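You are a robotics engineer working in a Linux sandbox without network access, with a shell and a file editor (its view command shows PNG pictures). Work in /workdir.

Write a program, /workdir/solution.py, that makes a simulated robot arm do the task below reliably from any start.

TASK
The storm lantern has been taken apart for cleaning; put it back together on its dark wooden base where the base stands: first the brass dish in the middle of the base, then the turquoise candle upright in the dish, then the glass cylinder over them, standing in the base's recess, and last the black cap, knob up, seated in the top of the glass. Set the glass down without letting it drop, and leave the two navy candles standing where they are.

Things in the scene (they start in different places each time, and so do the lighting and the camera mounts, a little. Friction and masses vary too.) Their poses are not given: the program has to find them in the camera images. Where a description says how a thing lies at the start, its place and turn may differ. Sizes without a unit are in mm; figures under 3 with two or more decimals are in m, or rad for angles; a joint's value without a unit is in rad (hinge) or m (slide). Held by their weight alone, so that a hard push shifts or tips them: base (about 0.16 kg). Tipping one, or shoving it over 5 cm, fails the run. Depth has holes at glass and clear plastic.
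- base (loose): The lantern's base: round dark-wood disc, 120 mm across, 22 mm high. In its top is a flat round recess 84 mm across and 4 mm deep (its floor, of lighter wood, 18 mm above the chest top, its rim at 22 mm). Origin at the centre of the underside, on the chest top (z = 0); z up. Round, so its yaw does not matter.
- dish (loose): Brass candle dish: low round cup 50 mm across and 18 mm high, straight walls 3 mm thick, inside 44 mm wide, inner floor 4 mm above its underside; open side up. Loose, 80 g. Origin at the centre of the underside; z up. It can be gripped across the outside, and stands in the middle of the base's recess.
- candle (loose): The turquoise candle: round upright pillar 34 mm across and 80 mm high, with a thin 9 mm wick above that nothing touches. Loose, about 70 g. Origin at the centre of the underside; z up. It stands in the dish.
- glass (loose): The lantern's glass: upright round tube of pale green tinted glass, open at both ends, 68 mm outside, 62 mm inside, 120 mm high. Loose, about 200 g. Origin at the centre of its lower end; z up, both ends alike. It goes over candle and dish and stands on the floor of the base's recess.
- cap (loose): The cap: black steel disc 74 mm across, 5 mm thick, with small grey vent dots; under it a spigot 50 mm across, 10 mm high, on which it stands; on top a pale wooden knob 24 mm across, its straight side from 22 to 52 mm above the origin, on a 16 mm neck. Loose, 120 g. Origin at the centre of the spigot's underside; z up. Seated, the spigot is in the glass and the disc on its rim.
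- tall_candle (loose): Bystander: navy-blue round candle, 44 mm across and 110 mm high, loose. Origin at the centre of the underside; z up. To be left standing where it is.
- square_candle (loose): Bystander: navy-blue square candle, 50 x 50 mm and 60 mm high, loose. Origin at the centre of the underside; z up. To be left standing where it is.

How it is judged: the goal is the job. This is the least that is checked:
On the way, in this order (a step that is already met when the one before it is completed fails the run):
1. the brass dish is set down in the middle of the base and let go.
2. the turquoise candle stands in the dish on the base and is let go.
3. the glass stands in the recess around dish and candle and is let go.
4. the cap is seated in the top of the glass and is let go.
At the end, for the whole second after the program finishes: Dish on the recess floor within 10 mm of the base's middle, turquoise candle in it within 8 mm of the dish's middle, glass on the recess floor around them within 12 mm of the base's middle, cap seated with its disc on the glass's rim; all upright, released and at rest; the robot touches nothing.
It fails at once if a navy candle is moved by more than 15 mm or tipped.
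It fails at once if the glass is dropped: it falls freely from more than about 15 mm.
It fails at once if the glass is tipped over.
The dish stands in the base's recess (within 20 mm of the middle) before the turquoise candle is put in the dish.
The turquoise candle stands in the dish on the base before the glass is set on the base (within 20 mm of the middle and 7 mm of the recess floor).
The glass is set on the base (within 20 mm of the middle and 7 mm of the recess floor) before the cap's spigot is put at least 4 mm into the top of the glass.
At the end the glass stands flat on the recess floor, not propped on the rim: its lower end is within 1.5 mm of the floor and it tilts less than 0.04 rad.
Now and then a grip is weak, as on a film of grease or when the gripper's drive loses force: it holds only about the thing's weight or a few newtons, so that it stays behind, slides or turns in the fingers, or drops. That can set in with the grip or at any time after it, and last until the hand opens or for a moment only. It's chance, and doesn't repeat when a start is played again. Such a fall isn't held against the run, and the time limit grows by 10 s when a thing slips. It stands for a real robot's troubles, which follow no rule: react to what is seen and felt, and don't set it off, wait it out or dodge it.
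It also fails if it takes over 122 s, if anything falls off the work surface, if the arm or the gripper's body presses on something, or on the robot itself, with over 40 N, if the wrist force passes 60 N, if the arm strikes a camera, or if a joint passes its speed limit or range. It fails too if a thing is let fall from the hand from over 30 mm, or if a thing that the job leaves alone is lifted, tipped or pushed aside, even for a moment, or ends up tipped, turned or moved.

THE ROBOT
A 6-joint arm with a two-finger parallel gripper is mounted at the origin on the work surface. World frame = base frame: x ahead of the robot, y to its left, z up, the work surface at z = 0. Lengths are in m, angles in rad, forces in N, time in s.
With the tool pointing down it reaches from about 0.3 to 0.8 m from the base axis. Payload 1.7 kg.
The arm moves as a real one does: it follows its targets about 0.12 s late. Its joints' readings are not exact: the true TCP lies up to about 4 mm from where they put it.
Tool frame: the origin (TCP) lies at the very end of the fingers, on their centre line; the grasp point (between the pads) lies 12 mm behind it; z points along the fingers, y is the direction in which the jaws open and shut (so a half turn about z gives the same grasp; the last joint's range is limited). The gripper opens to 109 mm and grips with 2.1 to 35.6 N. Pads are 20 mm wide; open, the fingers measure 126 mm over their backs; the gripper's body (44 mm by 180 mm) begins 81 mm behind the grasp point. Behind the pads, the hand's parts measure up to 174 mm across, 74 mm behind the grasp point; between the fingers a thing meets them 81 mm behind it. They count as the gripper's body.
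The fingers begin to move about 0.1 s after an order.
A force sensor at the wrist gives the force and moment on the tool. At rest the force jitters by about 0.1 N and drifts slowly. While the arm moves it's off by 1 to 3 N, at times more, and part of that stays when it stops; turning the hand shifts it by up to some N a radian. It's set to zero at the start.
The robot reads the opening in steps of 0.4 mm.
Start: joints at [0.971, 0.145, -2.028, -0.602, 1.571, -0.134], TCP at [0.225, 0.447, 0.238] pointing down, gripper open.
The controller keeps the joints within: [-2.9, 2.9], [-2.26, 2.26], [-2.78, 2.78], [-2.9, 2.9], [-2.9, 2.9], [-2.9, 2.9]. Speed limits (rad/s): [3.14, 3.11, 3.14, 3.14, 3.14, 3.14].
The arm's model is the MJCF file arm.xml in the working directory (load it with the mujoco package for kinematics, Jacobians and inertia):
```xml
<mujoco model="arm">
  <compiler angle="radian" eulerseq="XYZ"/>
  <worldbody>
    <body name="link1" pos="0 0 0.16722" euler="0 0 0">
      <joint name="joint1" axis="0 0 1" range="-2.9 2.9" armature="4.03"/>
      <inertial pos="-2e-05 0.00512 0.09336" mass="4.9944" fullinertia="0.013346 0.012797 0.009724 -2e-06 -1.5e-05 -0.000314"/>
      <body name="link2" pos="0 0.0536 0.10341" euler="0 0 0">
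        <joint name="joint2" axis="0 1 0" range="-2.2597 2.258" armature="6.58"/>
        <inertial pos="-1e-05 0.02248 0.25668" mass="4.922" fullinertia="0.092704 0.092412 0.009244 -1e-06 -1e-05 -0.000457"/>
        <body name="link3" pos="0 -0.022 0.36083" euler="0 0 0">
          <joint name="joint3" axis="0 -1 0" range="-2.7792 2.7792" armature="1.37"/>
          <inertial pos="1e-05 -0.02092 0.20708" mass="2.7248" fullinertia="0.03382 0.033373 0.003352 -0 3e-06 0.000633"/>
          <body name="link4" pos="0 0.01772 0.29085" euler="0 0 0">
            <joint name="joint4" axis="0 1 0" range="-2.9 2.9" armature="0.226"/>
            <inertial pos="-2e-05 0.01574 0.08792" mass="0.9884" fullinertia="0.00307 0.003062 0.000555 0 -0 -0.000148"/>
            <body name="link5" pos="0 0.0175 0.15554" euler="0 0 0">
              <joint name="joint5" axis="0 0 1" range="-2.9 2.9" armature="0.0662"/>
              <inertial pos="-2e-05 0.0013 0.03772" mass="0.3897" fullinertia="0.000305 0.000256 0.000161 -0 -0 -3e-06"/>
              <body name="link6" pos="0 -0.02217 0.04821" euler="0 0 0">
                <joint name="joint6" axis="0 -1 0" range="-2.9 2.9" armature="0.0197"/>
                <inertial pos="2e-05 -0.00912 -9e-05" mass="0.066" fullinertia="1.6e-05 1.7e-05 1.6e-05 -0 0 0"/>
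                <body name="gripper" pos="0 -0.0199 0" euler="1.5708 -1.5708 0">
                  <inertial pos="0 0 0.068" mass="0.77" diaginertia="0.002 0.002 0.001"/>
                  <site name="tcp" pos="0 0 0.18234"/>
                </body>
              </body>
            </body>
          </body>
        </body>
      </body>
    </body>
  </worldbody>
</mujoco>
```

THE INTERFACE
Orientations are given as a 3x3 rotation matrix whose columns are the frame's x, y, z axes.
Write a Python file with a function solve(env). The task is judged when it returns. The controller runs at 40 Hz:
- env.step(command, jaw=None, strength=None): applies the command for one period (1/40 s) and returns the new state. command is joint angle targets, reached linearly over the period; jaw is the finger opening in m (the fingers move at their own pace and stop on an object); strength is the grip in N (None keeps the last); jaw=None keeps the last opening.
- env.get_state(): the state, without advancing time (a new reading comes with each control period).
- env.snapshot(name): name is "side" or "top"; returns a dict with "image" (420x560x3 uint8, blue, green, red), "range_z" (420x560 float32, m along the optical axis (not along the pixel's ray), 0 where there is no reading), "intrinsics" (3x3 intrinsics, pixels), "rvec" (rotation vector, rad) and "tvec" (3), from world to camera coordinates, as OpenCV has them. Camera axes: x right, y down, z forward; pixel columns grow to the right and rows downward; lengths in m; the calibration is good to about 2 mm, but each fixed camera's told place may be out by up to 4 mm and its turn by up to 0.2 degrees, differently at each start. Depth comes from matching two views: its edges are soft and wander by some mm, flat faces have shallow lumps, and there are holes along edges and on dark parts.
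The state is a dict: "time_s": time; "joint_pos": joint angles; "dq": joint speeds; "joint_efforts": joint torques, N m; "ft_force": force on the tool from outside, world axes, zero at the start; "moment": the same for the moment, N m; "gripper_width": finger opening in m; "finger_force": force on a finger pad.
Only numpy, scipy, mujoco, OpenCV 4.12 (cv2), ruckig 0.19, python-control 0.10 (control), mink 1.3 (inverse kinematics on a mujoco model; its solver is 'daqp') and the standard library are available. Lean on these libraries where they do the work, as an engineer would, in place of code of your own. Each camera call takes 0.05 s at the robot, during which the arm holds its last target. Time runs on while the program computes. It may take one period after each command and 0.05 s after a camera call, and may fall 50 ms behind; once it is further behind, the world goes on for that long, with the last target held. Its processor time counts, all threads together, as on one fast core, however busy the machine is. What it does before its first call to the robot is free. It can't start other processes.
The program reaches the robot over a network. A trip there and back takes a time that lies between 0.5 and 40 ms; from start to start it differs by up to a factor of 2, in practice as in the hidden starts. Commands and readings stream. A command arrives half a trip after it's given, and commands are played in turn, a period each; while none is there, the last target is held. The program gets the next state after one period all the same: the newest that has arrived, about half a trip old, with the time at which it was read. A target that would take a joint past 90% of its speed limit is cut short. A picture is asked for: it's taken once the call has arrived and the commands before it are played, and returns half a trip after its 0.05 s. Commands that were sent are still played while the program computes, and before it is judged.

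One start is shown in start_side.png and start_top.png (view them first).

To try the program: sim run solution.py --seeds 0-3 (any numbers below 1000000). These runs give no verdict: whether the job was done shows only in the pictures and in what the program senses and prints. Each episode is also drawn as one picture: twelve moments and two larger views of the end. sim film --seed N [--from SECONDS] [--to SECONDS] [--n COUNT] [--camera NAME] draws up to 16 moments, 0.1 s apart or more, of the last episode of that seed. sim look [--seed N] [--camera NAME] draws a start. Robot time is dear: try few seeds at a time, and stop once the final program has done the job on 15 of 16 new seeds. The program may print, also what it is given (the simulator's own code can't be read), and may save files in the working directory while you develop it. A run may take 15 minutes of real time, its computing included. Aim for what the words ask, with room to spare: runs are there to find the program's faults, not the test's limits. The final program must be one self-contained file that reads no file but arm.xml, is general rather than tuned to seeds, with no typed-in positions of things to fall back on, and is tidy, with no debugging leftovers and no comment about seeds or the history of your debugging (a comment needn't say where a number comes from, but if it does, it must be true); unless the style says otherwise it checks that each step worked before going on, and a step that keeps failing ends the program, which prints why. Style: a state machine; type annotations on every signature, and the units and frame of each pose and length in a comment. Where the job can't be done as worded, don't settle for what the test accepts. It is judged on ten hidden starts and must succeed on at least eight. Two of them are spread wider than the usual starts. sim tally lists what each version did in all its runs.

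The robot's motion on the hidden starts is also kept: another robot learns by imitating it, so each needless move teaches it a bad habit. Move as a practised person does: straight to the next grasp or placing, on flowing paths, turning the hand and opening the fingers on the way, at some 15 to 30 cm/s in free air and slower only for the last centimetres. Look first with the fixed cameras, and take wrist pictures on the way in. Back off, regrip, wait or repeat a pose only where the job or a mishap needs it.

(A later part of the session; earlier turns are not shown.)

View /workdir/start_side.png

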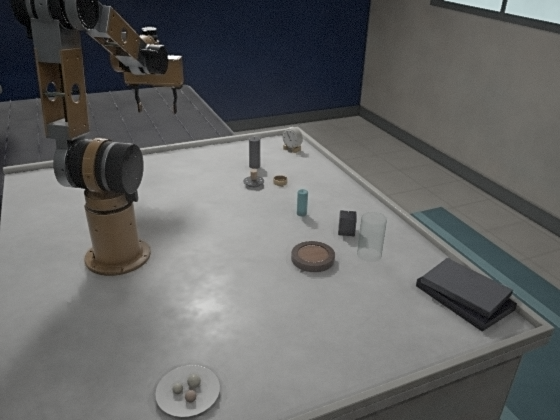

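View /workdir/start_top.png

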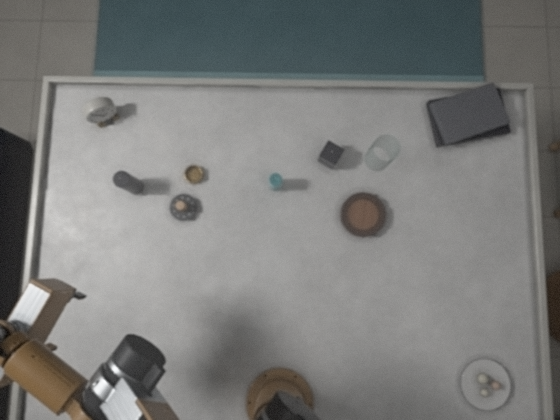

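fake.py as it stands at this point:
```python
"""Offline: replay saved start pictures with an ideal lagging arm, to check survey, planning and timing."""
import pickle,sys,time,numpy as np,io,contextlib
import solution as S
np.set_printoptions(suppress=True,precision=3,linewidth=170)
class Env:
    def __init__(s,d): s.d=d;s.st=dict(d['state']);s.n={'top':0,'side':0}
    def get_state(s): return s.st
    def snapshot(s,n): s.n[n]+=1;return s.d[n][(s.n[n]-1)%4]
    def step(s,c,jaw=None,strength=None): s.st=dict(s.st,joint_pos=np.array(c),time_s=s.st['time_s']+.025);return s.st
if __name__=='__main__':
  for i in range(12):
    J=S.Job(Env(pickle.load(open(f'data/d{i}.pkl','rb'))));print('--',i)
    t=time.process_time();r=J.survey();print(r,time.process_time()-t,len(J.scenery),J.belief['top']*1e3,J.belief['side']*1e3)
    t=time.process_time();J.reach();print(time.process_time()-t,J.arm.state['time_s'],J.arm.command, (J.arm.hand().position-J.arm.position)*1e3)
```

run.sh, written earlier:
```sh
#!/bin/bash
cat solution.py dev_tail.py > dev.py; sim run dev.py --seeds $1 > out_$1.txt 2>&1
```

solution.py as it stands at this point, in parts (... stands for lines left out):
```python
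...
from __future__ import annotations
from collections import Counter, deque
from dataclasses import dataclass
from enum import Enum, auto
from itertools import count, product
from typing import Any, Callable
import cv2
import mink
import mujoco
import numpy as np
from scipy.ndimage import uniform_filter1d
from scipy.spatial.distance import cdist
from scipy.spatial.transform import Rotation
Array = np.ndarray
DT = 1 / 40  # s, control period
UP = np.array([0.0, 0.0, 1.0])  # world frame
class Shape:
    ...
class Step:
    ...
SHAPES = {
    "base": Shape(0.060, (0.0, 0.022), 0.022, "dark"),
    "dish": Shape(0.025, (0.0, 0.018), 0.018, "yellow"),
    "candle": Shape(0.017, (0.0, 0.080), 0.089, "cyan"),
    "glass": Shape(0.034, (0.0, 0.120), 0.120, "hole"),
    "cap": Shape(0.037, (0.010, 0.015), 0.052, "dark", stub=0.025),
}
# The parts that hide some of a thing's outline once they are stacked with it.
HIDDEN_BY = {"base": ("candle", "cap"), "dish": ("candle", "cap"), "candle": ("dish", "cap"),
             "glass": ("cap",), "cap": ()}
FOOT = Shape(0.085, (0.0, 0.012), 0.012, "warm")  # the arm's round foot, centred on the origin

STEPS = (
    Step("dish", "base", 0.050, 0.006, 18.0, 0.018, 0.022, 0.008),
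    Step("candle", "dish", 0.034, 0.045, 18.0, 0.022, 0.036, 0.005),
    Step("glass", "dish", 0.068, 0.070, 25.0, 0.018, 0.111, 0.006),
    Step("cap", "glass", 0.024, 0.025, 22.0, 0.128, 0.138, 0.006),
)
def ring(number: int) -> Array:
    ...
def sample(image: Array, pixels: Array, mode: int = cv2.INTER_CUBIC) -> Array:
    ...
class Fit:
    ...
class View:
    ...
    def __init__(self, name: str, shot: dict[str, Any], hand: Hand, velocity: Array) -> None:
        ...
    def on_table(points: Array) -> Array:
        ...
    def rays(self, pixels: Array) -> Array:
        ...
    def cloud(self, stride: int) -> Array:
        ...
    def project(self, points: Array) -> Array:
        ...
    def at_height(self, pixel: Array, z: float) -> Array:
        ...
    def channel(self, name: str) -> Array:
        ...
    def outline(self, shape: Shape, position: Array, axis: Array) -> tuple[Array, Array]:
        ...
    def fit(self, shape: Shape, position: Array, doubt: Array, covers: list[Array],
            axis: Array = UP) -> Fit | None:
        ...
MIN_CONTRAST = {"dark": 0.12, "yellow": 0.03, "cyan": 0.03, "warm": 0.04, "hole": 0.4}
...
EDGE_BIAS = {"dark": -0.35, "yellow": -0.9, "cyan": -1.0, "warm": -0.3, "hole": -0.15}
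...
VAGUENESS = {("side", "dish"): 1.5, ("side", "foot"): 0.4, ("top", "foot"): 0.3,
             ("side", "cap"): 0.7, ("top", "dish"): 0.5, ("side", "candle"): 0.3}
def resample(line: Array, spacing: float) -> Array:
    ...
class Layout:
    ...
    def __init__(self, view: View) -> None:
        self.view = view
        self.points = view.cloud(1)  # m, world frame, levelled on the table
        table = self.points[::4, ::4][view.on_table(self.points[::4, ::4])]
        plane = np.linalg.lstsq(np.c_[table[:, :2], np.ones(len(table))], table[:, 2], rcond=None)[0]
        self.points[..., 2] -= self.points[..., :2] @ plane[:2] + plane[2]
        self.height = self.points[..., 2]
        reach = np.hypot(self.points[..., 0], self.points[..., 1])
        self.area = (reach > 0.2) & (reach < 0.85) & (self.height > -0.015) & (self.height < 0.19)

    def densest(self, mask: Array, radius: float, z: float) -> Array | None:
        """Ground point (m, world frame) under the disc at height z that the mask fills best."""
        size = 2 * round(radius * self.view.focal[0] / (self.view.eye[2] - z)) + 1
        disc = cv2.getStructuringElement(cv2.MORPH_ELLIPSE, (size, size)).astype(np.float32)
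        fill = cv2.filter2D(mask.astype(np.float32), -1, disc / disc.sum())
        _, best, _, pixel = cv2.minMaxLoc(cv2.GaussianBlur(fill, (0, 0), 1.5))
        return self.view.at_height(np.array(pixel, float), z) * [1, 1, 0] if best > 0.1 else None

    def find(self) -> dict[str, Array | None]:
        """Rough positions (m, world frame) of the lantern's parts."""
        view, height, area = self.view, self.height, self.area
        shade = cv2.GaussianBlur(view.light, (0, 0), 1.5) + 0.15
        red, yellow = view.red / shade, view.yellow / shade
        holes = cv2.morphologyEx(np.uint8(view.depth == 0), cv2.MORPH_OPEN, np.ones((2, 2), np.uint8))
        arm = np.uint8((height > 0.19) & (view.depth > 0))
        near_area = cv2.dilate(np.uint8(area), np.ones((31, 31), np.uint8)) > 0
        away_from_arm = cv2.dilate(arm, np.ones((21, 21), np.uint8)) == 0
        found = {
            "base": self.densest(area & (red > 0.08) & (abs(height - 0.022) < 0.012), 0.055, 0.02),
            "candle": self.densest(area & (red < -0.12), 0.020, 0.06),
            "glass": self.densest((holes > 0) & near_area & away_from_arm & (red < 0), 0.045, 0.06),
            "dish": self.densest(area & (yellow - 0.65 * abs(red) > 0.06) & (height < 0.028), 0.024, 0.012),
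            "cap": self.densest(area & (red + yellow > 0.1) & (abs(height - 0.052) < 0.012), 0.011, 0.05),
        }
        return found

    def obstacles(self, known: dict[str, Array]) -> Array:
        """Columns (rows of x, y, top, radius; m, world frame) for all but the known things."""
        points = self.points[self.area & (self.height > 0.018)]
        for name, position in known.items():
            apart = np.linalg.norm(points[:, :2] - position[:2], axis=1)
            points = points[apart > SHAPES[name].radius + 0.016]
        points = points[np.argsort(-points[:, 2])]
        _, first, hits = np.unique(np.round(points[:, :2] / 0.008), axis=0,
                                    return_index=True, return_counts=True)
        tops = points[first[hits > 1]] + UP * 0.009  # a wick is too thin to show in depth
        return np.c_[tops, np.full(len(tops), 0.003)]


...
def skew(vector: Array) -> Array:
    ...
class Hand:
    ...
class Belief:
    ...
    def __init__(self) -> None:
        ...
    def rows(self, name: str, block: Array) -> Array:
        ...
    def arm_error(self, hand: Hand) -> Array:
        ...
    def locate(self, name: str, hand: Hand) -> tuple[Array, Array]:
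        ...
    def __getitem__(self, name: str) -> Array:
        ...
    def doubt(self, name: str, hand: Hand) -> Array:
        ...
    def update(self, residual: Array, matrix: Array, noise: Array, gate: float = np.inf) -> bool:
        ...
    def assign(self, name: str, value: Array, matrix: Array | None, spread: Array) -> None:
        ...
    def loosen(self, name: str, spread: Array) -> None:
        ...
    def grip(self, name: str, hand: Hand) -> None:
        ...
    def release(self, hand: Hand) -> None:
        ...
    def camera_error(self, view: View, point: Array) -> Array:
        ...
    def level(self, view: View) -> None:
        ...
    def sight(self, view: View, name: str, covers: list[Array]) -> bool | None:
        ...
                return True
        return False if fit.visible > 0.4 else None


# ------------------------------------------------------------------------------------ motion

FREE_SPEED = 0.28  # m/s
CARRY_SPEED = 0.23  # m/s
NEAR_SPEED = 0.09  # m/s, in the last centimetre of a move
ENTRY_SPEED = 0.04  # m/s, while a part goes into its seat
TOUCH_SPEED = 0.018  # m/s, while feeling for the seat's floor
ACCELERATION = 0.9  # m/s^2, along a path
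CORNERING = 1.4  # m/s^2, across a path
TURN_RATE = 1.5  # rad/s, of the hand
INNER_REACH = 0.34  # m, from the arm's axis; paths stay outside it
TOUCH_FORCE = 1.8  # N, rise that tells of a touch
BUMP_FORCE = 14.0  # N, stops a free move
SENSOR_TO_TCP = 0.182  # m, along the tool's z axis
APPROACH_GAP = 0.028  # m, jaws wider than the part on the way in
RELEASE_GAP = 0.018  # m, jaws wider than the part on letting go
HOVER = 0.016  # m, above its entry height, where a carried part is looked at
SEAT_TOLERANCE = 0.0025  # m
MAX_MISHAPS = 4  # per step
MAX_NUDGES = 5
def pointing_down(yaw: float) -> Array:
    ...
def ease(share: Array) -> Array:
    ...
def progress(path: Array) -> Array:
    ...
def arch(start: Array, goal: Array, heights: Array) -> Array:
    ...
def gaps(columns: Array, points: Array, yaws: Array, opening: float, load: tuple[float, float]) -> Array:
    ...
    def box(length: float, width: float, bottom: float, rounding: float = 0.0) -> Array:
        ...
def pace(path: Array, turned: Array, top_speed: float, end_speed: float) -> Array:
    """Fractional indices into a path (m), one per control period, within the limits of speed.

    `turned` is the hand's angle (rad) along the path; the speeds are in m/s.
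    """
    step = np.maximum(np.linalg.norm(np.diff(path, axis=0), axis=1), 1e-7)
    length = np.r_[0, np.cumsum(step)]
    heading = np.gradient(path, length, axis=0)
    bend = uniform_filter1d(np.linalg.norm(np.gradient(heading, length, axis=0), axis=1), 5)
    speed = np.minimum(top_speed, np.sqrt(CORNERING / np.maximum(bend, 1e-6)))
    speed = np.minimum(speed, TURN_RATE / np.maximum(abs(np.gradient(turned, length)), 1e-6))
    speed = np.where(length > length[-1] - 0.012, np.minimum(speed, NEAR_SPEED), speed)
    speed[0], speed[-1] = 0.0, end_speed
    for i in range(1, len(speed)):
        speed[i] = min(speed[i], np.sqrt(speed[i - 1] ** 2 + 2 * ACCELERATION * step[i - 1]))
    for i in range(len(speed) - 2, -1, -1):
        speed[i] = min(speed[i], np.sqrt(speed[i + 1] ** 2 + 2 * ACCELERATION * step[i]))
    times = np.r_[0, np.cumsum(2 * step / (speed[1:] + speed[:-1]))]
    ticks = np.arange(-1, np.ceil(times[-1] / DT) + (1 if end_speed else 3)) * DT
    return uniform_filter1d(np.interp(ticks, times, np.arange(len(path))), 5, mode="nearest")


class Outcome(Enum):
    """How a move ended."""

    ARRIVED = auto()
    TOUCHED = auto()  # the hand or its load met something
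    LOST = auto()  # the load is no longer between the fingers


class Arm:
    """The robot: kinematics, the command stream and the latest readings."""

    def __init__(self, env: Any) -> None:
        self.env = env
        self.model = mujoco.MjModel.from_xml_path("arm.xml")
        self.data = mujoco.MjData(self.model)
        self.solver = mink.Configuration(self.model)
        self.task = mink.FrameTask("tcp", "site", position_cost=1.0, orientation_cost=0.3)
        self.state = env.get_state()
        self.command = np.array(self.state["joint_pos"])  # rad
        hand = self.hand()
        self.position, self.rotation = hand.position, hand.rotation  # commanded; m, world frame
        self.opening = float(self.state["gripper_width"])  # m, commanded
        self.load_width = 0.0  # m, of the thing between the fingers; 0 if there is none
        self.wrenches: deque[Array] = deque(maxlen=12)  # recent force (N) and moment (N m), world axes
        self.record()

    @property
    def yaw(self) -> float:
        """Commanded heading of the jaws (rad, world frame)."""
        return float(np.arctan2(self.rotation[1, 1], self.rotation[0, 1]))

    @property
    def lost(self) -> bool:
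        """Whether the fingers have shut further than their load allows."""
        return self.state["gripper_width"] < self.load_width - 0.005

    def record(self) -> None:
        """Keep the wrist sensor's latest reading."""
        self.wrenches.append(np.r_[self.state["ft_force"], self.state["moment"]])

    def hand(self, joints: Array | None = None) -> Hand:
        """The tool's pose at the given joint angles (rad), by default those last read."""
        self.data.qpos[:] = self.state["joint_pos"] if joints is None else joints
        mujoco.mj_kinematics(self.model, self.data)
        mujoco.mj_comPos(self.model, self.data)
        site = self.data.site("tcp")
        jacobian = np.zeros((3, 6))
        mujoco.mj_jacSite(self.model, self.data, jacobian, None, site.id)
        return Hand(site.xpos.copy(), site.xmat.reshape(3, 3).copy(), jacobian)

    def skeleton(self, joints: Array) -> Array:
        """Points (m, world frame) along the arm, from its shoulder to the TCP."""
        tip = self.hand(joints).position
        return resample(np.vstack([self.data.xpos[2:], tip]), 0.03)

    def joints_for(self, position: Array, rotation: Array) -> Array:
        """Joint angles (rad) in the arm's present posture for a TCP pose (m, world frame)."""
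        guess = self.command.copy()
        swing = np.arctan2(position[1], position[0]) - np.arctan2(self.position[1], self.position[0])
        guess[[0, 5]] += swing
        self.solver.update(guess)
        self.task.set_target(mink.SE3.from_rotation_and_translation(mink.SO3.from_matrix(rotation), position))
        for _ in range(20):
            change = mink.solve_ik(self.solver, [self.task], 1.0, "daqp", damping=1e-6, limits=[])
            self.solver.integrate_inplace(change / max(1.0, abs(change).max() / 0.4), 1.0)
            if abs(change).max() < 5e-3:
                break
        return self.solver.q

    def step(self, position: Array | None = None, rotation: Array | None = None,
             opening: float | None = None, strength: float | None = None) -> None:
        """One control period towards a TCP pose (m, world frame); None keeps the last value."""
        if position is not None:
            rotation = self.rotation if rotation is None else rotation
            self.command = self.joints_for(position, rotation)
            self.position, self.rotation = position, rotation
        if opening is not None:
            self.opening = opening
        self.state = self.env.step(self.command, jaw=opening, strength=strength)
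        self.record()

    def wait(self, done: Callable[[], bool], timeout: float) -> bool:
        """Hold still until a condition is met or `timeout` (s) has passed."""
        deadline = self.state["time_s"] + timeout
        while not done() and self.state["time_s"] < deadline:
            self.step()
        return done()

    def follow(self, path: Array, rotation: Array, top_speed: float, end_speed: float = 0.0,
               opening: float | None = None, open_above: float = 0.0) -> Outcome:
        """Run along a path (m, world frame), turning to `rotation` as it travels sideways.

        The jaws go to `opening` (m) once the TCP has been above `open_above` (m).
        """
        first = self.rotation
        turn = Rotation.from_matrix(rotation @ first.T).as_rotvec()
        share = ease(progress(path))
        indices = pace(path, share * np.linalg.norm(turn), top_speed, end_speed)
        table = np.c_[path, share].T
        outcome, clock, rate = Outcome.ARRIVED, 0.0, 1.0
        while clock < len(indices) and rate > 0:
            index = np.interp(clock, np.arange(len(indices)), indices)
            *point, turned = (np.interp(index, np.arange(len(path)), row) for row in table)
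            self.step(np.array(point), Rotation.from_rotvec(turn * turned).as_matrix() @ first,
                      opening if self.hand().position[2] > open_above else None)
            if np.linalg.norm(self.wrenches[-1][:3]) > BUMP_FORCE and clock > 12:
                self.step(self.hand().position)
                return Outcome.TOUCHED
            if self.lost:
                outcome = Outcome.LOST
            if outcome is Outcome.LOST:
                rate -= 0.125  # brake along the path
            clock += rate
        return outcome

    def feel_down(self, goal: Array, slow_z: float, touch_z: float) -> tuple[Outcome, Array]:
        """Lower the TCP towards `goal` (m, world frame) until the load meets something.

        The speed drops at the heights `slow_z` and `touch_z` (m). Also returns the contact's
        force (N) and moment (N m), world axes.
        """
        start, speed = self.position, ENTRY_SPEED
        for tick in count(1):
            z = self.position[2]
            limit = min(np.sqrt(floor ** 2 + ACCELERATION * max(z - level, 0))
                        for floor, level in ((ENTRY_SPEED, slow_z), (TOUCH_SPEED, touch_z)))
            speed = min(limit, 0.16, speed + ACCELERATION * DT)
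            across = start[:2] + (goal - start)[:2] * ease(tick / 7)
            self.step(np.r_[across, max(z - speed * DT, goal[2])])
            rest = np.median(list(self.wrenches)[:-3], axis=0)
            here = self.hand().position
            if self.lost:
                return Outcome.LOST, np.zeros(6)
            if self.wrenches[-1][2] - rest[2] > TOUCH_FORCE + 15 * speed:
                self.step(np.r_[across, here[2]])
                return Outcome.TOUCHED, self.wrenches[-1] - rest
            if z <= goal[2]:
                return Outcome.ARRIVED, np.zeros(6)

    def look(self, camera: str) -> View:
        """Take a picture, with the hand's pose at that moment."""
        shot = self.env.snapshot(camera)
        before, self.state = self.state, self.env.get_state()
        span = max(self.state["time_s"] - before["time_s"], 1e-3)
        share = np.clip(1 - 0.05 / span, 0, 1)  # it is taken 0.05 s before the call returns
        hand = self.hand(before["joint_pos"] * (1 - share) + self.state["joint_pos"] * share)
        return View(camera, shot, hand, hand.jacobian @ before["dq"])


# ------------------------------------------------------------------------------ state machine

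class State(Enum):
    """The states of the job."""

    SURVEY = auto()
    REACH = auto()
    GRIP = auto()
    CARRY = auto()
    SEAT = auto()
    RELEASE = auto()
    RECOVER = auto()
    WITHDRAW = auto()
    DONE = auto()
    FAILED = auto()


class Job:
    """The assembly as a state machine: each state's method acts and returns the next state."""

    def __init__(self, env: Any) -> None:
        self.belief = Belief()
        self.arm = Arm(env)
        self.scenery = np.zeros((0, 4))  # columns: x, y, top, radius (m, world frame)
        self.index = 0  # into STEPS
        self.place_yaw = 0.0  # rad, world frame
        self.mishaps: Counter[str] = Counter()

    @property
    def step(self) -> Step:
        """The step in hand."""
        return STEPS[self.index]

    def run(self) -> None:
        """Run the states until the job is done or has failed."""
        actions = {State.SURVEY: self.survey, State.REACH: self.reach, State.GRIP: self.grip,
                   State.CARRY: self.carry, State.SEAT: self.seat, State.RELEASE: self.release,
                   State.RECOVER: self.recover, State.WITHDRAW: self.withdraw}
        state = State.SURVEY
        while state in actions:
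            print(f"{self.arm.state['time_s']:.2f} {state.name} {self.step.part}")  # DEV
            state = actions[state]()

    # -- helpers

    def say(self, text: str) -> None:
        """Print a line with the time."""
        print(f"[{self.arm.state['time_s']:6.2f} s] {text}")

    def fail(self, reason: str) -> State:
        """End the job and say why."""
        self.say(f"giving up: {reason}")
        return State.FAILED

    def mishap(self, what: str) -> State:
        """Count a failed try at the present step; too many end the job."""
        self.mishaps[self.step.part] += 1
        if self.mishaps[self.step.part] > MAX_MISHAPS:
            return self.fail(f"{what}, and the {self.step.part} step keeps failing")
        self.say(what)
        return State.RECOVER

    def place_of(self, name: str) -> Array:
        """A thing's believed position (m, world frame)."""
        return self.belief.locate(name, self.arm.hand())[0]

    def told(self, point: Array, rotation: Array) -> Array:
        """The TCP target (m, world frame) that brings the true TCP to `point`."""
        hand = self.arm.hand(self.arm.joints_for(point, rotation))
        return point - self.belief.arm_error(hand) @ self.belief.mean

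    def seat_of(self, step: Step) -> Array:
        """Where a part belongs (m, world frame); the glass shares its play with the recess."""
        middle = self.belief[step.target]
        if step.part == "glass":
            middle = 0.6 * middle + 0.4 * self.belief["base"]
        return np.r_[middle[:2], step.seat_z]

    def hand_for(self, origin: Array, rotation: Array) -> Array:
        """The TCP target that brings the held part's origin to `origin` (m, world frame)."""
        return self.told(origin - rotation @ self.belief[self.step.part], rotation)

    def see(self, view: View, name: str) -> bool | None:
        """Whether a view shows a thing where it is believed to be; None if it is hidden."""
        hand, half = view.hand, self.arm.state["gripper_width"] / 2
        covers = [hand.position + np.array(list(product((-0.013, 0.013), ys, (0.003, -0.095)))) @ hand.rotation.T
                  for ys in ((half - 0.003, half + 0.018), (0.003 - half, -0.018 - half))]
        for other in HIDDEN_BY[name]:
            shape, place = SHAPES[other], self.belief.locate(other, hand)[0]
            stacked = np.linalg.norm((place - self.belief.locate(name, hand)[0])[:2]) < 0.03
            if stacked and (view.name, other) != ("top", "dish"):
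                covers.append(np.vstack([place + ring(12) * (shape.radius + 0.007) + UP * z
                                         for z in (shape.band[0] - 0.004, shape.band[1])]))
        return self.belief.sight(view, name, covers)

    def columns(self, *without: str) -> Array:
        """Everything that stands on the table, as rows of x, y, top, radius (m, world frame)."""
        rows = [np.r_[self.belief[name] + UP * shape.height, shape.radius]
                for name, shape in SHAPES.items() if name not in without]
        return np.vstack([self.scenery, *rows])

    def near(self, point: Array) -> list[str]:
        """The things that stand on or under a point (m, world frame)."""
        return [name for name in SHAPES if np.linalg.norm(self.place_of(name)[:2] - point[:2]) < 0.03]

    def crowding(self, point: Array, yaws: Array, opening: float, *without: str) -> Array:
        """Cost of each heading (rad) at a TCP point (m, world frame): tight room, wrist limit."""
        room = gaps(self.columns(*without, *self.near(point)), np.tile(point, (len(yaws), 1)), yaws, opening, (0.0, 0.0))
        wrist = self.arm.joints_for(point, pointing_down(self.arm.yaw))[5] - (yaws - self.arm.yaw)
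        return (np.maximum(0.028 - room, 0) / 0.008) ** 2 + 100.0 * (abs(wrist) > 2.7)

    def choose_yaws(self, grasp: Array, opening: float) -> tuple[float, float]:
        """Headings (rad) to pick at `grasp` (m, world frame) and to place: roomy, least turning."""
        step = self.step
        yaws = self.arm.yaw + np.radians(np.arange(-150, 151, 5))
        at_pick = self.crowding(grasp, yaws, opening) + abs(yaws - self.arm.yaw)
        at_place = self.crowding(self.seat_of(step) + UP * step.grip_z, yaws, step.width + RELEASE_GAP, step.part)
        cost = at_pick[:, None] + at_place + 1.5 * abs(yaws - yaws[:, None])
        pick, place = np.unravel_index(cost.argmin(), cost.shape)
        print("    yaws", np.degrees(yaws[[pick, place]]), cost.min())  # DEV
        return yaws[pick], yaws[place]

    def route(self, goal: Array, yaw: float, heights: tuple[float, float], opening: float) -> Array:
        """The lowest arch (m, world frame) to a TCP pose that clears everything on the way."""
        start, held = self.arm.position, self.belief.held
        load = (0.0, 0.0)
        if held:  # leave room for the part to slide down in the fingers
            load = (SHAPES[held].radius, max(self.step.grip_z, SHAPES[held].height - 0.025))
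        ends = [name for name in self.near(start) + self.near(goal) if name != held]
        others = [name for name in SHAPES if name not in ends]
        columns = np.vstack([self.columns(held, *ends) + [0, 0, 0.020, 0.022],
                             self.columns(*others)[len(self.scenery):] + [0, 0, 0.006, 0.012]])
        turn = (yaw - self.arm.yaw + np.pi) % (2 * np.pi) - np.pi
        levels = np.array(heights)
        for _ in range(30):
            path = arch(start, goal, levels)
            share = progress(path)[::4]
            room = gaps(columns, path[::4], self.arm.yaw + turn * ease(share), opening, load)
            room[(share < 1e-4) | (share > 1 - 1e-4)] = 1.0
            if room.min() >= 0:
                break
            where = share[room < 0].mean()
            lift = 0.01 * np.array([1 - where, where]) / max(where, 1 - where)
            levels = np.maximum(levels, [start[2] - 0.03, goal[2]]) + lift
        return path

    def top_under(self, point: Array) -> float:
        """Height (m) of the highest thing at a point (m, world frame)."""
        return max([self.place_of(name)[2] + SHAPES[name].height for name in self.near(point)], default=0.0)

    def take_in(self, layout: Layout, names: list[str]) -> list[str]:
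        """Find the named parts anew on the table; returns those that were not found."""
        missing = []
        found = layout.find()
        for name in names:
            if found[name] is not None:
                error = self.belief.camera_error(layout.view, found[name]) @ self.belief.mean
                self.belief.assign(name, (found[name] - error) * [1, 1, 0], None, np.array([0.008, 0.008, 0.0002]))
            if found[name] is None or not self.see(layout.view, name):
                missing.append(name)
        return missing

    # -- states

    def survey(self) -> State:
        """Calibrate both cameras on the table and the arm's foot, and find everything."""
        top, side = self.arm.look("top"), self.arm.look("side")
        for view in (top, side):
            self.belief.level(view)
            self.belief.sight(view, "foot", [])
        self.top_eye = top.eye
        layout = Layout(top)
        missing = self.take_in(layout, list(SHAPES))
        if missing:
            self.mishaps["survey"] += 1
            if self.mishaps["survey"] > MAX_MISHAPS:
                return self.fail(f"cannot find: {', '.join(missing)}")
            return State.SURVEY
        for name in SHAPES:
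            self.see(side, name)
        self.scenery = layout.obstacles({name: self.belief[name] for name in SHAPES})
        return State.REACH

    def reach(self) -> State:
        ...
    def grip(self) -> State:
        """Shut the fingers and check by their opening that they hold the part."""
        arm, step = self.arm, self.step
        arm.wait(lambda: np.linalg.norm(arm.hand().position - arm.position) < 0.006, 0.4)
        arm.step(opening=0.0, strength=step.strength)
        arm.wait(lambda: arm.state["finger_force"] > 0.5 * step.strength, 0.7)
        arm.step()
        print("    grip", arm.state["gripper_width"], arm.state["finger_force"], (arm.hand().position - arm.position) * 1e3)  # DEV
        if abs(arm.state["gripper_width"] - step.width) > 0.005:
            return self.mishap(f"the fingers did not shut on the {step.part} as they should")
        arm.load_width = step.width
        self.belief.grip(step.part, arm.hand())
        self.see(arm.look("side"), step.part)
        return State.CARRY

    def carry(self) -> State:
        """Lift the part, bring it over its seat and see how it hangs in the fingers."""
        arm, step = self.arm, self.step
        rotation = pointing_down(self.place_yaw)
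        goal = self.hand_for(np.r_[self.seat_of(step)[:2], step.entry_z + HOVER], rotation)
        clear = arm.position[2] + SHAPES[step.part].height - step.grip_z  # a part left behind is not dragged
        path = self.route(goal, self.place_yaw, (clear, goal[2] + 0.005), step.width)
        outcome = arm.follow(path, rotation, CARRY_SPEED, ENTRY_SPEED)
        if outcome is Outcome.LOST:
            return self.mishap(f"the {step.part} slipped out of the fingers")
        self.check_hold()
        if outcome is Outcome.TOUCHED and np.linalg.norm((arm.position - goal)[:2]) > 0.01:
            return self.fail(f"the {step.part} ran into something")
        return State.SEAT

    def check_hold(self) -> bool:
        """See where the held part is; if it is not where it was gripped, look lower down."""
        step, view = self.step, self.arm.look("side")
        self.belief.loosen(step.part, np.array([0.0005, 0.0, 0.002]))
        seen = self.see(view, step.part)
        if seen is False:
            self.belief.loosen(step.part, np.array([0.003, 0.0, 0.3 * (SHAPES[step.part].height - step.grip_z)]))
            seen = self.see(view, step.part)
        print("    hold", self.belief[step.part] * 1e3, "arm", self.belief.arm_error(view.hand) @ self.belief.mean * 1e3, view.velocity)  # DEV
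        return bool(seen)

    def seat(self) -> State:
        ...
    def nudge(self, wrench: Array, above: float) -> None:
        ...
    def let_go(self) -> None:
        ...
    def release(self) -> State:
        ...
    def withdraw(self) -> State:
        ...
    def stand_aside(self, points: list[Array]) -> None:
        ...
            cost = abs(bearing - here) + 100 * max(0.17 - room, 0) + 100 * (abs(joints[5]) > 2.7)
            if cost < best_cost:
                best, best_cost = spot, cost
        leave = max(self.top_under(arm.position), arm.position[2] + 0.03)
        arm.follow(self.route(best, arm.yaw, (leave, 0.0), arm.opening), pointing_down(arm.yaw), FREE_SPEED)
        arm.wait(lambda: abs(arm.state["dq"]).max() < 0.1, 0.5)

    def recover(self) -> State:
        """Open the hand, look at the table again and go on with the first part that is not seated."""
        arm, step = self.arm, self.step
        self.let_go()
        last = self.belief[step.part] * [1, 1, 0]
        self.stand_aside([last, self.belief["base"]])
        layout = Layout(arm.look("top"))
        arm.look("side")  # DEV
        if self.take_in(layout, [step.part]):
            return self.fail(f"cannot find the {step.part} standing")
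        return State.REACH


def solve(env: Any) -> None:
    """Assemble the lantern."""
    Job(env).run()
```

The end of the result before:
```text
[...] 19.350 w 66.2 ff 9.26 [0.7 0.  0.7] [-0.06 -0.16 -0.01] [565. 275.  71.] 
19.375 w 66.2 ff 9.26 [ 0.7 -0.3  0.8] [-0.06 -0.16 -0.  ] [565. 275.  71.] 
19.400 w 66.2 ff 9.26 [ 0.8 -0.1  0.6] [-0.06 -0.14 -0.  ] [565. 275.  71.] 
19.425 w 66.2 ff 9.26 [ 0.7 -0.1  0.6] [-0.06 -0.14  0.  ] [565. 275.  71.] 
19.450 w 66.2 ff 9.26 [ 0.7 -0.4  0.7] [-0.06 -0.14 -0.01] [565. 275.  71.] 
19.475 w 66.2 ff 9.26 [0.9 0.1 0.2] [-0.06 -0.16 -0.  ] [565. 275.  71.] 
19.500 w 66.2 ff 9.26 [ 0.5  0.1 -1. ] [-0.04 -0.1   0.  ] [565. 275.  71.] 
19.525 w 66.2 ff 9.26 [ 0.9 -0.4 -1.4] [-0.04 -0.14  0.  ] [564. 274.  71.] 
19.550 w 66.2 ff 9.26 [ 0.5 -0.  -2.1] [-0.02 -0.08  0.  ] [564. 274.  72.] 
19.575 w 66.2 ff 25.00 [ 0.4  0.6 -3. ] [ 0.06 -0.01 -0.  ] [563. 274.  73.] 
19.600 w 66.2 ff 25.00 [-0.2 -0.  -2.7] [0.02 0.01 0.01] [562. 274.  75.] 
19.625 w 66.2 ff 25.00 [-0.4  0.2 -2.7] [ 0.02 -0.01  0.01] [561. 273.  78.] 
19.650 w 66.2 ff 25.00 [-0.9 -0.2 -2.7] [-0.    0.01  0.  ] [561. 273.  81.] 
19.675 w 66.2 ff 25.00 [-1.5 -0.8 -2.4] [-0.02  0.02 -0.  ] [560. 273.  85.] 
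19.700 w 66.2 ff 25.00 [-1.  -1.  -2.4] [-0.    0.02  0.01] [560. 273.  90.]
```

```bash
cd /workdir; cat > ed.py <<'E'
class Ed:
    def __init__(s,f='solution.py'): s.f=f;s.s=open(f).read()
    def rep(s,a,b):
        assert s.s.count(a)==1,(s.s.count(a),a)
        s.s=s.s.replace(a,b)
    def between(s,a,b,new):
        assert s.s.count(a)==1,(s.s.count(a),a)
        i=s.s.index(a);j=s.s.index(b,i);s.s=s.s[:i]+new+s.s[j:]
    def save(s): open(s.f,'w').write(s.s)
E
python - <<'E'
from ed import Ed
e=Ed()
e.between('    def find(self)','    def obstacles(','''    def mask(self, name: str, floor: float) -> Array:
        """Pixels that look like a part standing at height `floor` (m)."""
        view, height = self.view, self.height - floor
        shade = cv2.GaussianBlur(view.light, (0, 0), 1.5) + 0.15
        red, yellow = view.red / shade, view.yellow / shade
        if name == "glass":
            holes = cv2.morphologyEx(np.uint8(view.depth == 0), cv2.MORPH_OPEN, np.ones((2, 2), np.uint8))
            arm = np.uint8((self.height > 0.21) & (view.depth > 0))
            near_area = cv2.dilate(np.uint8(self.area), np.ones((31, 31), np.uint8)) > 0
            return (holes > 0) & near_area & (cv2.dilate(arm, np.ones((21, 21), np.uint8)) == 0)
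        if name == "base":
            return self.area & (red > 0.08) & (abs(height - 0.022) < 0.012)
        if name == "candle":
            return self.area & (red < -0.12)
        if name == "dish":
            return self.area & (yellow - 0.65 * abs(red) > 0.06) & (height < 0.028)
        return self.area & (red + yellow > 0.1) & (abs(height - 0.052) < 0.012)  # the cap's knob

    def find(self, name: str, floor: float = 0.0) -> Array | None:
        """Rough position (m, world frame) of a part that stands at height `floor` (m)."""
        radius, z = PATCHES[name]
        size = 2 * round(radius * self.view.focal[0] / (self.view.eye[2] - floor - z)) + 1
        disc = cv2.getStructuringElement(cv2.MORPH_ELLIPSE, (size, size)).astype(np.float32)
        fill = cv2.filter2D(self.mask(name, floor).astype(np.float32), -1, disc / disc.sum())
        fill = cv2.GaussianBlur(fill, (0, 0), 1.5)
        if fill.max() < 0.1:
            return None
        _, labels = cv2.connectedComponents(np.uint8(fill > 0.85 * fill.max()))
        pixel = np.argwhere(labels == labels.flat[fill.argmax()]).mean(axis=0)[::-1]
        return self.view.at_height(pixel, floor + z) - UP * z

''')
e.between('    def densest(','    def mask(','')
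e.rep('''# The parts that hide''','''# The patch by which a thing is first found from above: its radius, and height over the origin (m).
PATCHES = {"base": (0.055, 0.020), "dish": (0.024, 0.012), "candle": (0.020, 0.050),
           "glass": (0.045, 0.060), "cap": (0.011, 0.050)}
# The parts that hide''')
e.rep("(self.height < 0.19)","(self.height < 0.2)")
e.between('    def take_in(','    # -- states','''    def spot(self, layout: Layout, name: str, floor: float = 0.0) -> bool:
        """Search the top view for a part standing at height `floor` (m) and take in its place."""
        rough = layout.find(name, floor)
        if rough is None:
            return False
        rough -= self.belief.camera_error(layout.view, rough) @ self.belief.mean
        self.belief.assign(name, np.r_[rough[:2], floor], None, np.array([0.006, 0.006, 0.0002]))
        return bool(self.see(layout.view, name))

''')
e.rep("missing = self.take_in(layout, list(SHAPES))","missing = [name for name in SHAPES if not self.spot(layout, name)]")
e.between('''    def recover(self)''','def solve(','''    def find_again(self, layout: Layout, step: Step) -> bool:
        """Search for a part that may have fallen anywhere: on the lantern or on the table."""
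        rough = layout.find(step.part, step.seat_z)
        on_lantern = rough is not None and np.linalg.norm((rough - self.belief["base"])[:2]) < 0.05
        return self.spot(layout, step.part, step.seat_z if on_lantern else 0.0)

    def is_seated(self, step: Step) -> bool:
        """Whether a part is believed to stand in its seat."""
        off = self.belief[step.part] - self.seat_of(step)
        return abs(off[2]) < 0.004 and np.linalg.norm(off[:2]) < step.play

    def recover(self) -> State:
        """Open the hand, look at the table again and go on with the first part that is not seated."""
        arm, belief, step = self.arm, self.belief, self.step
        self.let_go()
        if self.left_at is not None:  # it may never have left its place
            last, self.left_at = self.left_at, None
            belief.assign(step.part, last, None, np.array([0.003, 0.003, 0.0002]))
            arm.wait(lambda: abs(arm.state["dq"]).max() < 0.1, 0.3)
            if self.see(arm.look("side"), step.part):
                return State.REACH
        self.stand_aside([belief[step.part] * [1, 1, 0], belief["base"]])
        top, side = arm.look("top"), arm.look("side")
        layout = Layout(top)
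        for name in SHAPES:
            belief.loosen(name, np.array([0.003, 0.003, 0.0]))
        self.see(top, "base")
        for other in reversed(STEPS):
            if other is step or self.see(top, other.part) is False:
                covered = other.part == "dish" and self.index > 1
                if not covered and not self.find_again(layout, other):
                    return self.fail(f"cannot find the {other.part} standing upright")
            self.see(side, other.part)
        waiting = [index for index, other in enumerate(STEPS) if not self.is_seated(other)]
        if not waiting:
            self.say("the lantern is assembled")
            return State.DONE
        self.index = waiting[0]
        if any(self.is_seated(other) for other in STEPS[self.index + 1:]):
            return self.fail(f"the {self.step.part} is out of place under a later part")
        return State.REACH


''')
e.rep('''        self.mishaps: Counter[str] = Counter()
''','''        self.top_eye = np.zeros(3)  # m, world frame, the top camera's place
        self.left_at: Array | None = None  # m, world frame, where a part that stayed behind stands
        self.mishaps: Counter[str] = Counter()
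''')
e.rep('''        outcome = arm.follow(path, rotation, CARRY_SPEED, ENTRY_SPEED)
        if outcome is Outcome.LOST:
''','''        origin = self.place_of(step.part)
        outcome = arm.follow(path, rotation, CARRY_SPEED, ENTRY_SPEED)
        if outcome is Outcome.LOST:
            if np.linalg.norm((arm.lost_at - path[0])[:2]) < 0.01:
                self.left_at = origin
''')
e.rep('''            if self.lost:
                outcome = Outcome.LOST
''','''            if self.lost and outcome is not Outcome.LOST:
                outcome, self.lost_at = Outcome.LOST, self.hand().position
''')
e.rep('''        self.wrenches: deque''','''        self.strength = 0.0  # N, commanded
        self.faltered = False  # whether the grip has been felt to weaken since this was last cleared
        self.lost_at = hand.position  # m, world frame, where the TCP was when it last lost a load
        self.wrenches: deque''')
e.rep('''        self.state = self.env.step(self.command, jaw=opening, strength=strength)
        self.record()
''','''        if strength is not None:
            self.strength = strength
        self.state = self.env.step(self.command, jaw=opening, strength=strength)
        self.record()
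        if self.load_width and self.state["finger_force"] < 0.8 * self.strength:
            if not self.faltered: print(f"    FALTER {self.state['time_s']:.2f}")  # DEV
            self.faltered = True
''')
e.rep('''        self.belief.loosen(step.part, np.array([0.0005, 0.0, 0.002]))
        seen = self.see(view, step.part)
''','''        self.belief.loosen(step.part, np.array([0.0015, 0.0, 0.005] if self.arm.faltered else [0.0003, 0.0, 0.0015]))
        self.arm.faltered = False
        seen = self.see(view, step.part)
''')
e.rep("arm.load_width = step.width\n","arm.load_width, arm.faltered = step.width, False\n")
e.rep("CARRY_SPEED = 0.23","CARRY_SPEED = 0.25")
e.rep("share = np.clip(1 - 0.05 / span, 0, 1)","share = np.clip(1 - 0.055 / span, 0, 1)".replace("0.055","0.05"))
e.save()
E
OMP_NUM_THREADS=1 python fake.py | grep -E "State|hidden"; cat > brief.sh <<'E'
grep -vE "sight|yaws|hold |grip 0|SURVEY|GRIP|CARRY|SEAT|RELEASE|REACH|WITHDRAW|printed|drawn" $1 | sed -E 's/\(forces.*limit\)//; s/array//g'
E
./run.sh 6-13; bash brief.sh out_6-13.txt
```

```text
State.REACH 0.35447350200000005 462 [ 2.434  0.737  2.433  0.872 -1.111 -0.594] [ 0.52  -2.309 -0.145  0.813  1.748  0.052]
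State.REACH 0.2712516859999998 539 [-2.078  2.227  0.937  2.218  1.894  0.365] [ 0.282 -0.438 -0.952 -1.525  0.356 -1.199]
State.REACH 0.3408470610000003 507 [ 0.338 -0.385  1.134 -1.765 -0.286  0.204] [ 0.321  0.801 -1.214 -2.808 -0.881 -0.536]
State.REACH 0.22248715799999985 467 [ 0.807 -0.163  1.019 -0.286 -1.35  -1.402] [ 3.022  2.374 -0.432  0.599 -2.304 -0.551]
State.REACH 0.28422110300000014 504 [-0.441  1.286 -3.368  1.564 -0.033 -1.398] [ 0.203 -1.871 -1.767  0.694  1.434  1.156]
State.REACH 0.3267119949999997 474 [-1.429  0.427 -0.284 -0.638  0.131  0.22 ] [ 0.374  1.736  1.385 -0.125 -1.586 -0.707]
State.REACH 0.372562587 514 [ 0.386  0.088 -1.828  0.512  0.58  -1.103] [-0.422 -0.646  1.726  1.176 -0.015  1.577]
State.REACH 0.34663816599999997 520 [-0.858 -1.593  2.617 -1.296  0.593 -0.16 ] [ 0.204 -2.129 -0.834 -1.537  0.478  0.629]
State.REACH 0.3738186929999996 468 [-0.585 -0.866 -0.622 -0.416 -1.743 -0.146] [-0.63   0.936 -0.245 -0.144 -0.63   0.809]
State.REACH 0.31464179800000025 497 [ 2.609  1.21  -1.208  0.171 -1.549 -1.428] [-1.4    0.354 -2.603  2.095  0.583  2.804]
State.REACH 0.31285364100000024 498 [-2.048 -0.453  1.526 -0.641  1.885  0.558] [-0.051 -0.762  1.097  1.188 -0.483 -0.459]
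State.REACH 0.3373397210000002 518 [ 0.767 -0.342 -0.142  1.847 -0.307 -0.289] [-1.678  1.956 -0.392  1.861  0.816  2.013]
seed 6: ran (12.39 s, 0.17 s of it while the program computed)
  peaks : {'wrist_N': 8.54, 'joint_speed': 0.27}
        seat TOUCHED above -0.2 doubt 1.5 [-2.1995 -0.9165 10.6481 -0.1965  0.4491 -0.0062] [ 0.5498  0.2467 -0.2001]
    [  6.16 s] the dish is set down, 0.6 mm from the middle of the base
    [  8.93 s] the dish is not where it was put
    8.93 RECOVER candle
    [ 11.02 s] giving up: cannot find the dish standing upright
    LOG logs/1799216521311012238.pkl
seed 7: ran (27.05 s, 0.17 s of it while the program computed)
  peaks : {'wrist_N': 7.96, 'joint_speed': 0.55}
        seat TOUCHED above -0.1 doubt 1.5 [-2.1971 -0.0407  9.0639 -0.1133  0.3278 -0.0155] [ 0.2594  0.066  -0.0987]
    [  9.22 s] the dish is set down, 0.4 mm from the middle of the base
        seat TOUCHED above 0.4 doubt 1.4 [-2.055  -0.3894  8.53    0.0449  0.5847 -0.0025] [0.8157 0.2396 0.4238]
    [ 13.90 s] the candle is set down, 1.0 mm from the middle of the dish
        seat TOUCHED above 0.5 doubt 1.2 [-1.1213  0.0148  6.8901  0.0091  0.3075  0.0041] [0.596  0.28   0.5465]
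    [ 19.48 s] the glass is set down, 1.3 mm from the middle of the dish
        seat TOUCHED above -0.2 doubt 1.4 [-0.9038  0.1681  4.9708 -0.0219  0.1135  0.0003] [ 0.6498  0.1423 -0.2327]
    [ 24.87 s] the cap is set down, 0.7 mm from the middle of the glass
    [ 25.67 s] the lantern is assembled
    {'base': ([0., 0., 0.]), 'dish': ([-1.4769, -0.2844, 18.02  ]), 'candle': ([-0.2555,  1.3432, 22.0624]), 'glass': ([-0.4017,  0.8301, 17.9987]), 'cap': ([  0.2635,   0.9832, 127.9911])} [ 0.6199  0.207  -0.    ]
    LOG logs/1799216572093389322.pkl
seed 8: ran (28.29 s, 0.12 s of it while the program computed)
  peaks : {'wrist_N': 7.01, 'joint_speed': 0.3}
        seat TOUCHED above 0.1 doubt 1.5 [-2.06   -0.3086  7.2557  0.026   0.3234  0.0099] [0.5858 0.0698 0.0779]
    [  5.26 s] the dish is set down, 0.5 mm from the middle of the base
        seat TOUCHED above 0.7 doubt 1.6 [-2.3986  0.1083  9.0529  0.0531  0.5296  0.0126] [0.8733 0.098  0.7427]
    [ 10.37 s] the candle is set down, 1.0 mm from the middle of the dish
        seat TOUCHED above 0.4 doubt 1.2 [-1.0598 -0.5499  7.1224 -0.0327  0.2586  0.0005] [0.6006 0.0639 0.3933]
    [ 18.21 s] the glass is set down, 0.5 mm from the middle of the dish
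        seat TOUCHED above -0.0 doubt 1.4 [-1.2253  0.2544  6.4167  0.0256  0.2569 -0.0015] [ 0.4404  0.0594 -0.0494]
    [ 26.19 s] the cap is set down, 0.5 mm from the middle of the glass
    [ 26.99 s] the lantern is assembled
    {'base': ([0., 0., 0.]), 'dish': ([ 1.834 ,  1.6529, 18.0505]), 'candle': ([ 3.0429,  2.0396, 21.9692]), 'glass': ([ 1.3615,  1.5367, 18.1254]), 'cap': ([  1.7835,   1.5549, 128.0025])} [ 0.6373  0.119  -0.    ]
    LOG logs/1799216591344576711.pkl
seed 9: ran (30.82 s, 0.12 s of it while the program computed)
  peaks : {'wrist_N': 10.22, 'joint_speed': 0.28}
        seat TOUCHED above -0.1 doubt 1.5 [-2.2326 -0.6864  9.87   -0.1432  0.3802 -0.0014] [-0.2833 -0.0888 -0.0796]
    [  6.63 s] the dish is set down, 0.6 mm from the middle of the base
        seat TOUCHED above 0.1 doubt 1.5 [-2.0972 -0.9039  9.9896 -0.1671  0.4584  0.0093] [0.6325 0.1912 0.1453]
    [ 14.47 s] the candle is set down, 0.8 mm from the middle of the dish
        seat TOUCHED above 0.5 doubt 1.3 [-1.5863 -0.5096  7.9488 -0.0017  0.1422  0.015 ] [0.6368 0.1994 0.4844]
    [ 23.05 s] the glass is set down, 1.3 mm from the middle of the dish
        seat TOUCHED above -0.5 doubt 1.4 [-0.7222 -0.4055  6.781  -0.0506  0.1818  0.0015] [ 0.6644  0.1993 -0.4626]
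    [ 28.67 s] the cap is set down, 1.3 mm from the middle of the glass
    [ 29.47 s] the lantern is assembled
    {'base': ([0., 0., 0.]), 'dish': ([-1.9287,  0.0291, 17.9926]), 'candle': ([-0.406 ,  1.5143, 21.8988]), 'glass': ([-0.6897,  0.7415, 18.1123]), 'cap': ([  0.953 ,   0.3576, 127.9506])} [0.4453 0.2051 0.    ]
    LOG logs/1799216590669532121.pkl
seed 10: ran (24.79 s, 0.18 s of it while the program computed)
  peaks : {'wrist_N': 6.77, 'joint_speed': 0.35}
        seat TOUCHED above 0.1 doubt 1.5 [-0.5225  0.539   5.2165  0.0584  0.2738  0.0039] [ 0.7966 -0.1233  0.1089]
    [  5.62 s] the dish is set down, 1.2 mm from the middle of the base
        seat TOUCHED above -0.0 doubt 1.4 [-1.1932  0.0964  7.1799  0.087   0.3819  0.0137] [ 0.8436 -0.1448 -0.0332]
    [ 11.43 s] the candle is set down, 0.8 mm from the middle of the dish
        seat TOUCHED above 0.5 doubt 1.1 [-0.9072  0.1498  6.416   0.0642  0.2637 -0.011 ] [ 0.711  -0.2386  0.5376]
    [ 17.42 s] the glass is set down, 1.0 mm from the middle of the dish
        seat TOUCHED above -0.1 doubt 1.4 [-1.1624  0.816   5.2129  0.0559  0.1966  0.0102] [ 0.4545 -0.1852 -0.1073]
    [ 22.63 s] the cap is set down, 0.5 mm from the middle of the glass
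    [ 23.43 s] the lantern is assembled
    {'base': ([0., 0., 0.]), 'dish': ([-0.5422, -0.9014, 18.0741]), 'candle': ([ 0.4592, -0.29  , 21.9013]), 'glass': ([ 0.3487, -0.2911, 18.0122]), 'cap': ([  0.801 ,  -0.4774, 127.9826])} [ 0.697  -0.0535  0.    ]
    LOG logs/1799216604721361928.pkl
seed 11: ran (45.86 s, 0.23 s of it while the program computed)
  peaks : {'wrist_N': 7.51, 'joint_speed': 0.28}
        seat TOUCHED above 0.3 doubt 1.5 [-1.9418  0.7416  9.6201  0.2004  0.348  -0.0014] [ 0.1028 -0.0363  0.298 ]
    [  7.72 s] the dish is set down, 1.5 mm from the middle of the base
    [  9.72 s] the dish is not where it was put
    9.72 RECOVER candle
        seat TOUCHED above -0.2 doubt 1.5 [-1.3487  0.9545  9.2631  0.1352  0.3197 -0.0117] [-0.1573  0.1014 -0.1764]
    [ 15.93 s] the dish is set down, 0.3 mm from the middle of the base
    [ 17.88 s] the dish is not where it was put
    17.88 RECOVER candle
        seat TOUCHED above 0.1 doubt 1.5 [-1.9505  0.9837  9.1613  0.147   0.2844  0.007 ] [-0.0014  0.4137  0.0833]
    [ 23.98 s] the dish is set down, 1.0 mm from the middle of the base
        seat TOUCHED above -0.1 doubt 1.3 [-1.012   0.7414  7.5304  0.1221  0.2687 -0.0014] [ 0.5076 -0.279  -0.1195]
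    [ 29.51 s] the candle is set down, 0.8 mm from the middle of the dish
        seat TOUCHED above 0.4 doubt 1.2 [-1.1283  1.0497  7.1644  0.1494  0.3666  0.0001] [ 0.5355 -0.3105  0.4098]
    [ 35.80 s] the glass is set down, 1.2 mm from the middle of the dish
        seat TOUCHED above 0.1 doubt 1.4 [-0.8115  0.1174  5.1507  0.0695  0.1601 -0.0074] [ 0.5075 -0.2775  0.1057]
    [ 43.69 s] the cap is set down, 0.7 mm from the middle of the glass
    [ 44.49 s] the lantern is assembled
    {'base': ([0., 0., 0.]), 'dish': ([-1.255 , -0.8794, 18.1274]), 'candle': ([-0.6657, -0.9033, 21.9139]), 'glass': ([ 0.2483, -0.4585, 17.9153]), 'cap': ([  0.7438,  -0.6585, 128.03  ])} [ 0.599  -0.2493 -0.    ]
    LOG logs/1799216700083470951.pkl
seed 12: ran (32.72 s, 0.14 s of it while the program computed)
  peaks : {'wrist_N': 8.78, 'joint_speed': 0.29}
        FALTER 2.60
    [  3.02 s] the dish slipped out of the fingers
    3.02 RECOVER dish
        seat TOUCHED above 0.1 doubt 1.5 [-1.3546  1.1546  8.3382  0.2279  0.3634 -0.014 ] [ 0.7565 -0.7269  0.1352]
    [  8.82 s] the dish is set down, 1.1 mm from the middle of the base
    [ 11.14 s] the dish is not where it was put
    11.14 RECOVER candle
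        FALTER 17.78
        seat TOUCHED above 3.5 doubt 1.3 [-0.8916  1.2463  7.3323  0.2251  0.2815 -0.0116] [-0.0177 -0.5559  3.5356]
    [ 18.62 s] the candle is set down, 1.4 mm from the middle of the dish
        seat TOUCHED above -0.4 doubt 1.3 [-1.0066  0.3483  9.0424  0.2184  0.4109  0.001 ] [ 0.4838 -0.5126 -0.4341]
    [ 25.53 s] the glass is set down, 0.4 mm from the middle of the dish
        seat TOUCHED above 0.0 doubt 1.4 [-0.8528  0.0541  6.5605  0.1652  0.1905  0.0103] [ 0.4726 -0.4679  0.0138]
    [ 30.62 s] the cap is set down, 0.7 mm from the middle of the glass
    [ 31.43 s] the lantern is assembled
    {'base': ([0., 0., 0.]), 'dish': ([ 2.4582, -1.7877, 18.0408]), 'candle': ([ 2.5252, -3.3094, 22.0206]), 'glass': ([ 1.9722, -1.68  , 17.8868]), 'cap': ([  2.5322,  -2.0638, 128.0319])} [ 0.4252 -0.323  -0.    ]
    LOG logs/1799216673604249022.pkl
seed 13: ran (28.38 s, 0.12 s of it while the program computed)
  peaks : {'wrist_N': 10.54, 'joint_speed': 0.32}
        seat TOUCHED above -0.8 doubt 1.5 [-0.4639 -0.3637  2.9163 -0.0051 -0.0033 -0.0182] [-0.1893 -0.0538 -0.789 ]
    [  8.20 s] the dish is set down, 0.1 mm from the middle of the base
        seat TOUCHED above -0.0 doubt 1.5 [-1.7186 -0.6746  8.7595 -0.0991  0.3977 -0.0024] [ 0.8132  0.2181 -0.0363]
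    [ 14.77 s] the candle is set down, 1.0 mm from the middle of the dish
        seat TOUCHED above 0.2 doubt 1.3 [-1.1783  0.1755  8.2749 -0.0043  0.2759 -0.0053] [0.7463 0.205  0.2062]
    [ 21.10 s] the glass is set down, 1.0 mm from the middle of the dish
        seat TOUCHED above -0.3 doubt 1.4 [-0.8423  0.0596  5.5163 -0.0153  0.1354 -0.0098] [ 0.7222  0.1813 -0.2757]
    [ 26.23 s] the cap is set down, 0.9 mm from the middle of the glass
    [ 27.03 s] the lantern is assembled
    {'base': ([0., 0., 0.]), 'dish': ([-0.8855,  0.5264, 17.9535]), 'candle': ([ 0.6417,  2.3109, 21.9483]), 'glass': ([ 0.0122,  0.8368, 18.0033]), 'cap': ([  0.9788,   0.9856, 127.9671])} [0.4585 0.1908 0.    ]
    LOG logs/1799216668246127184.pkl
8 run
```

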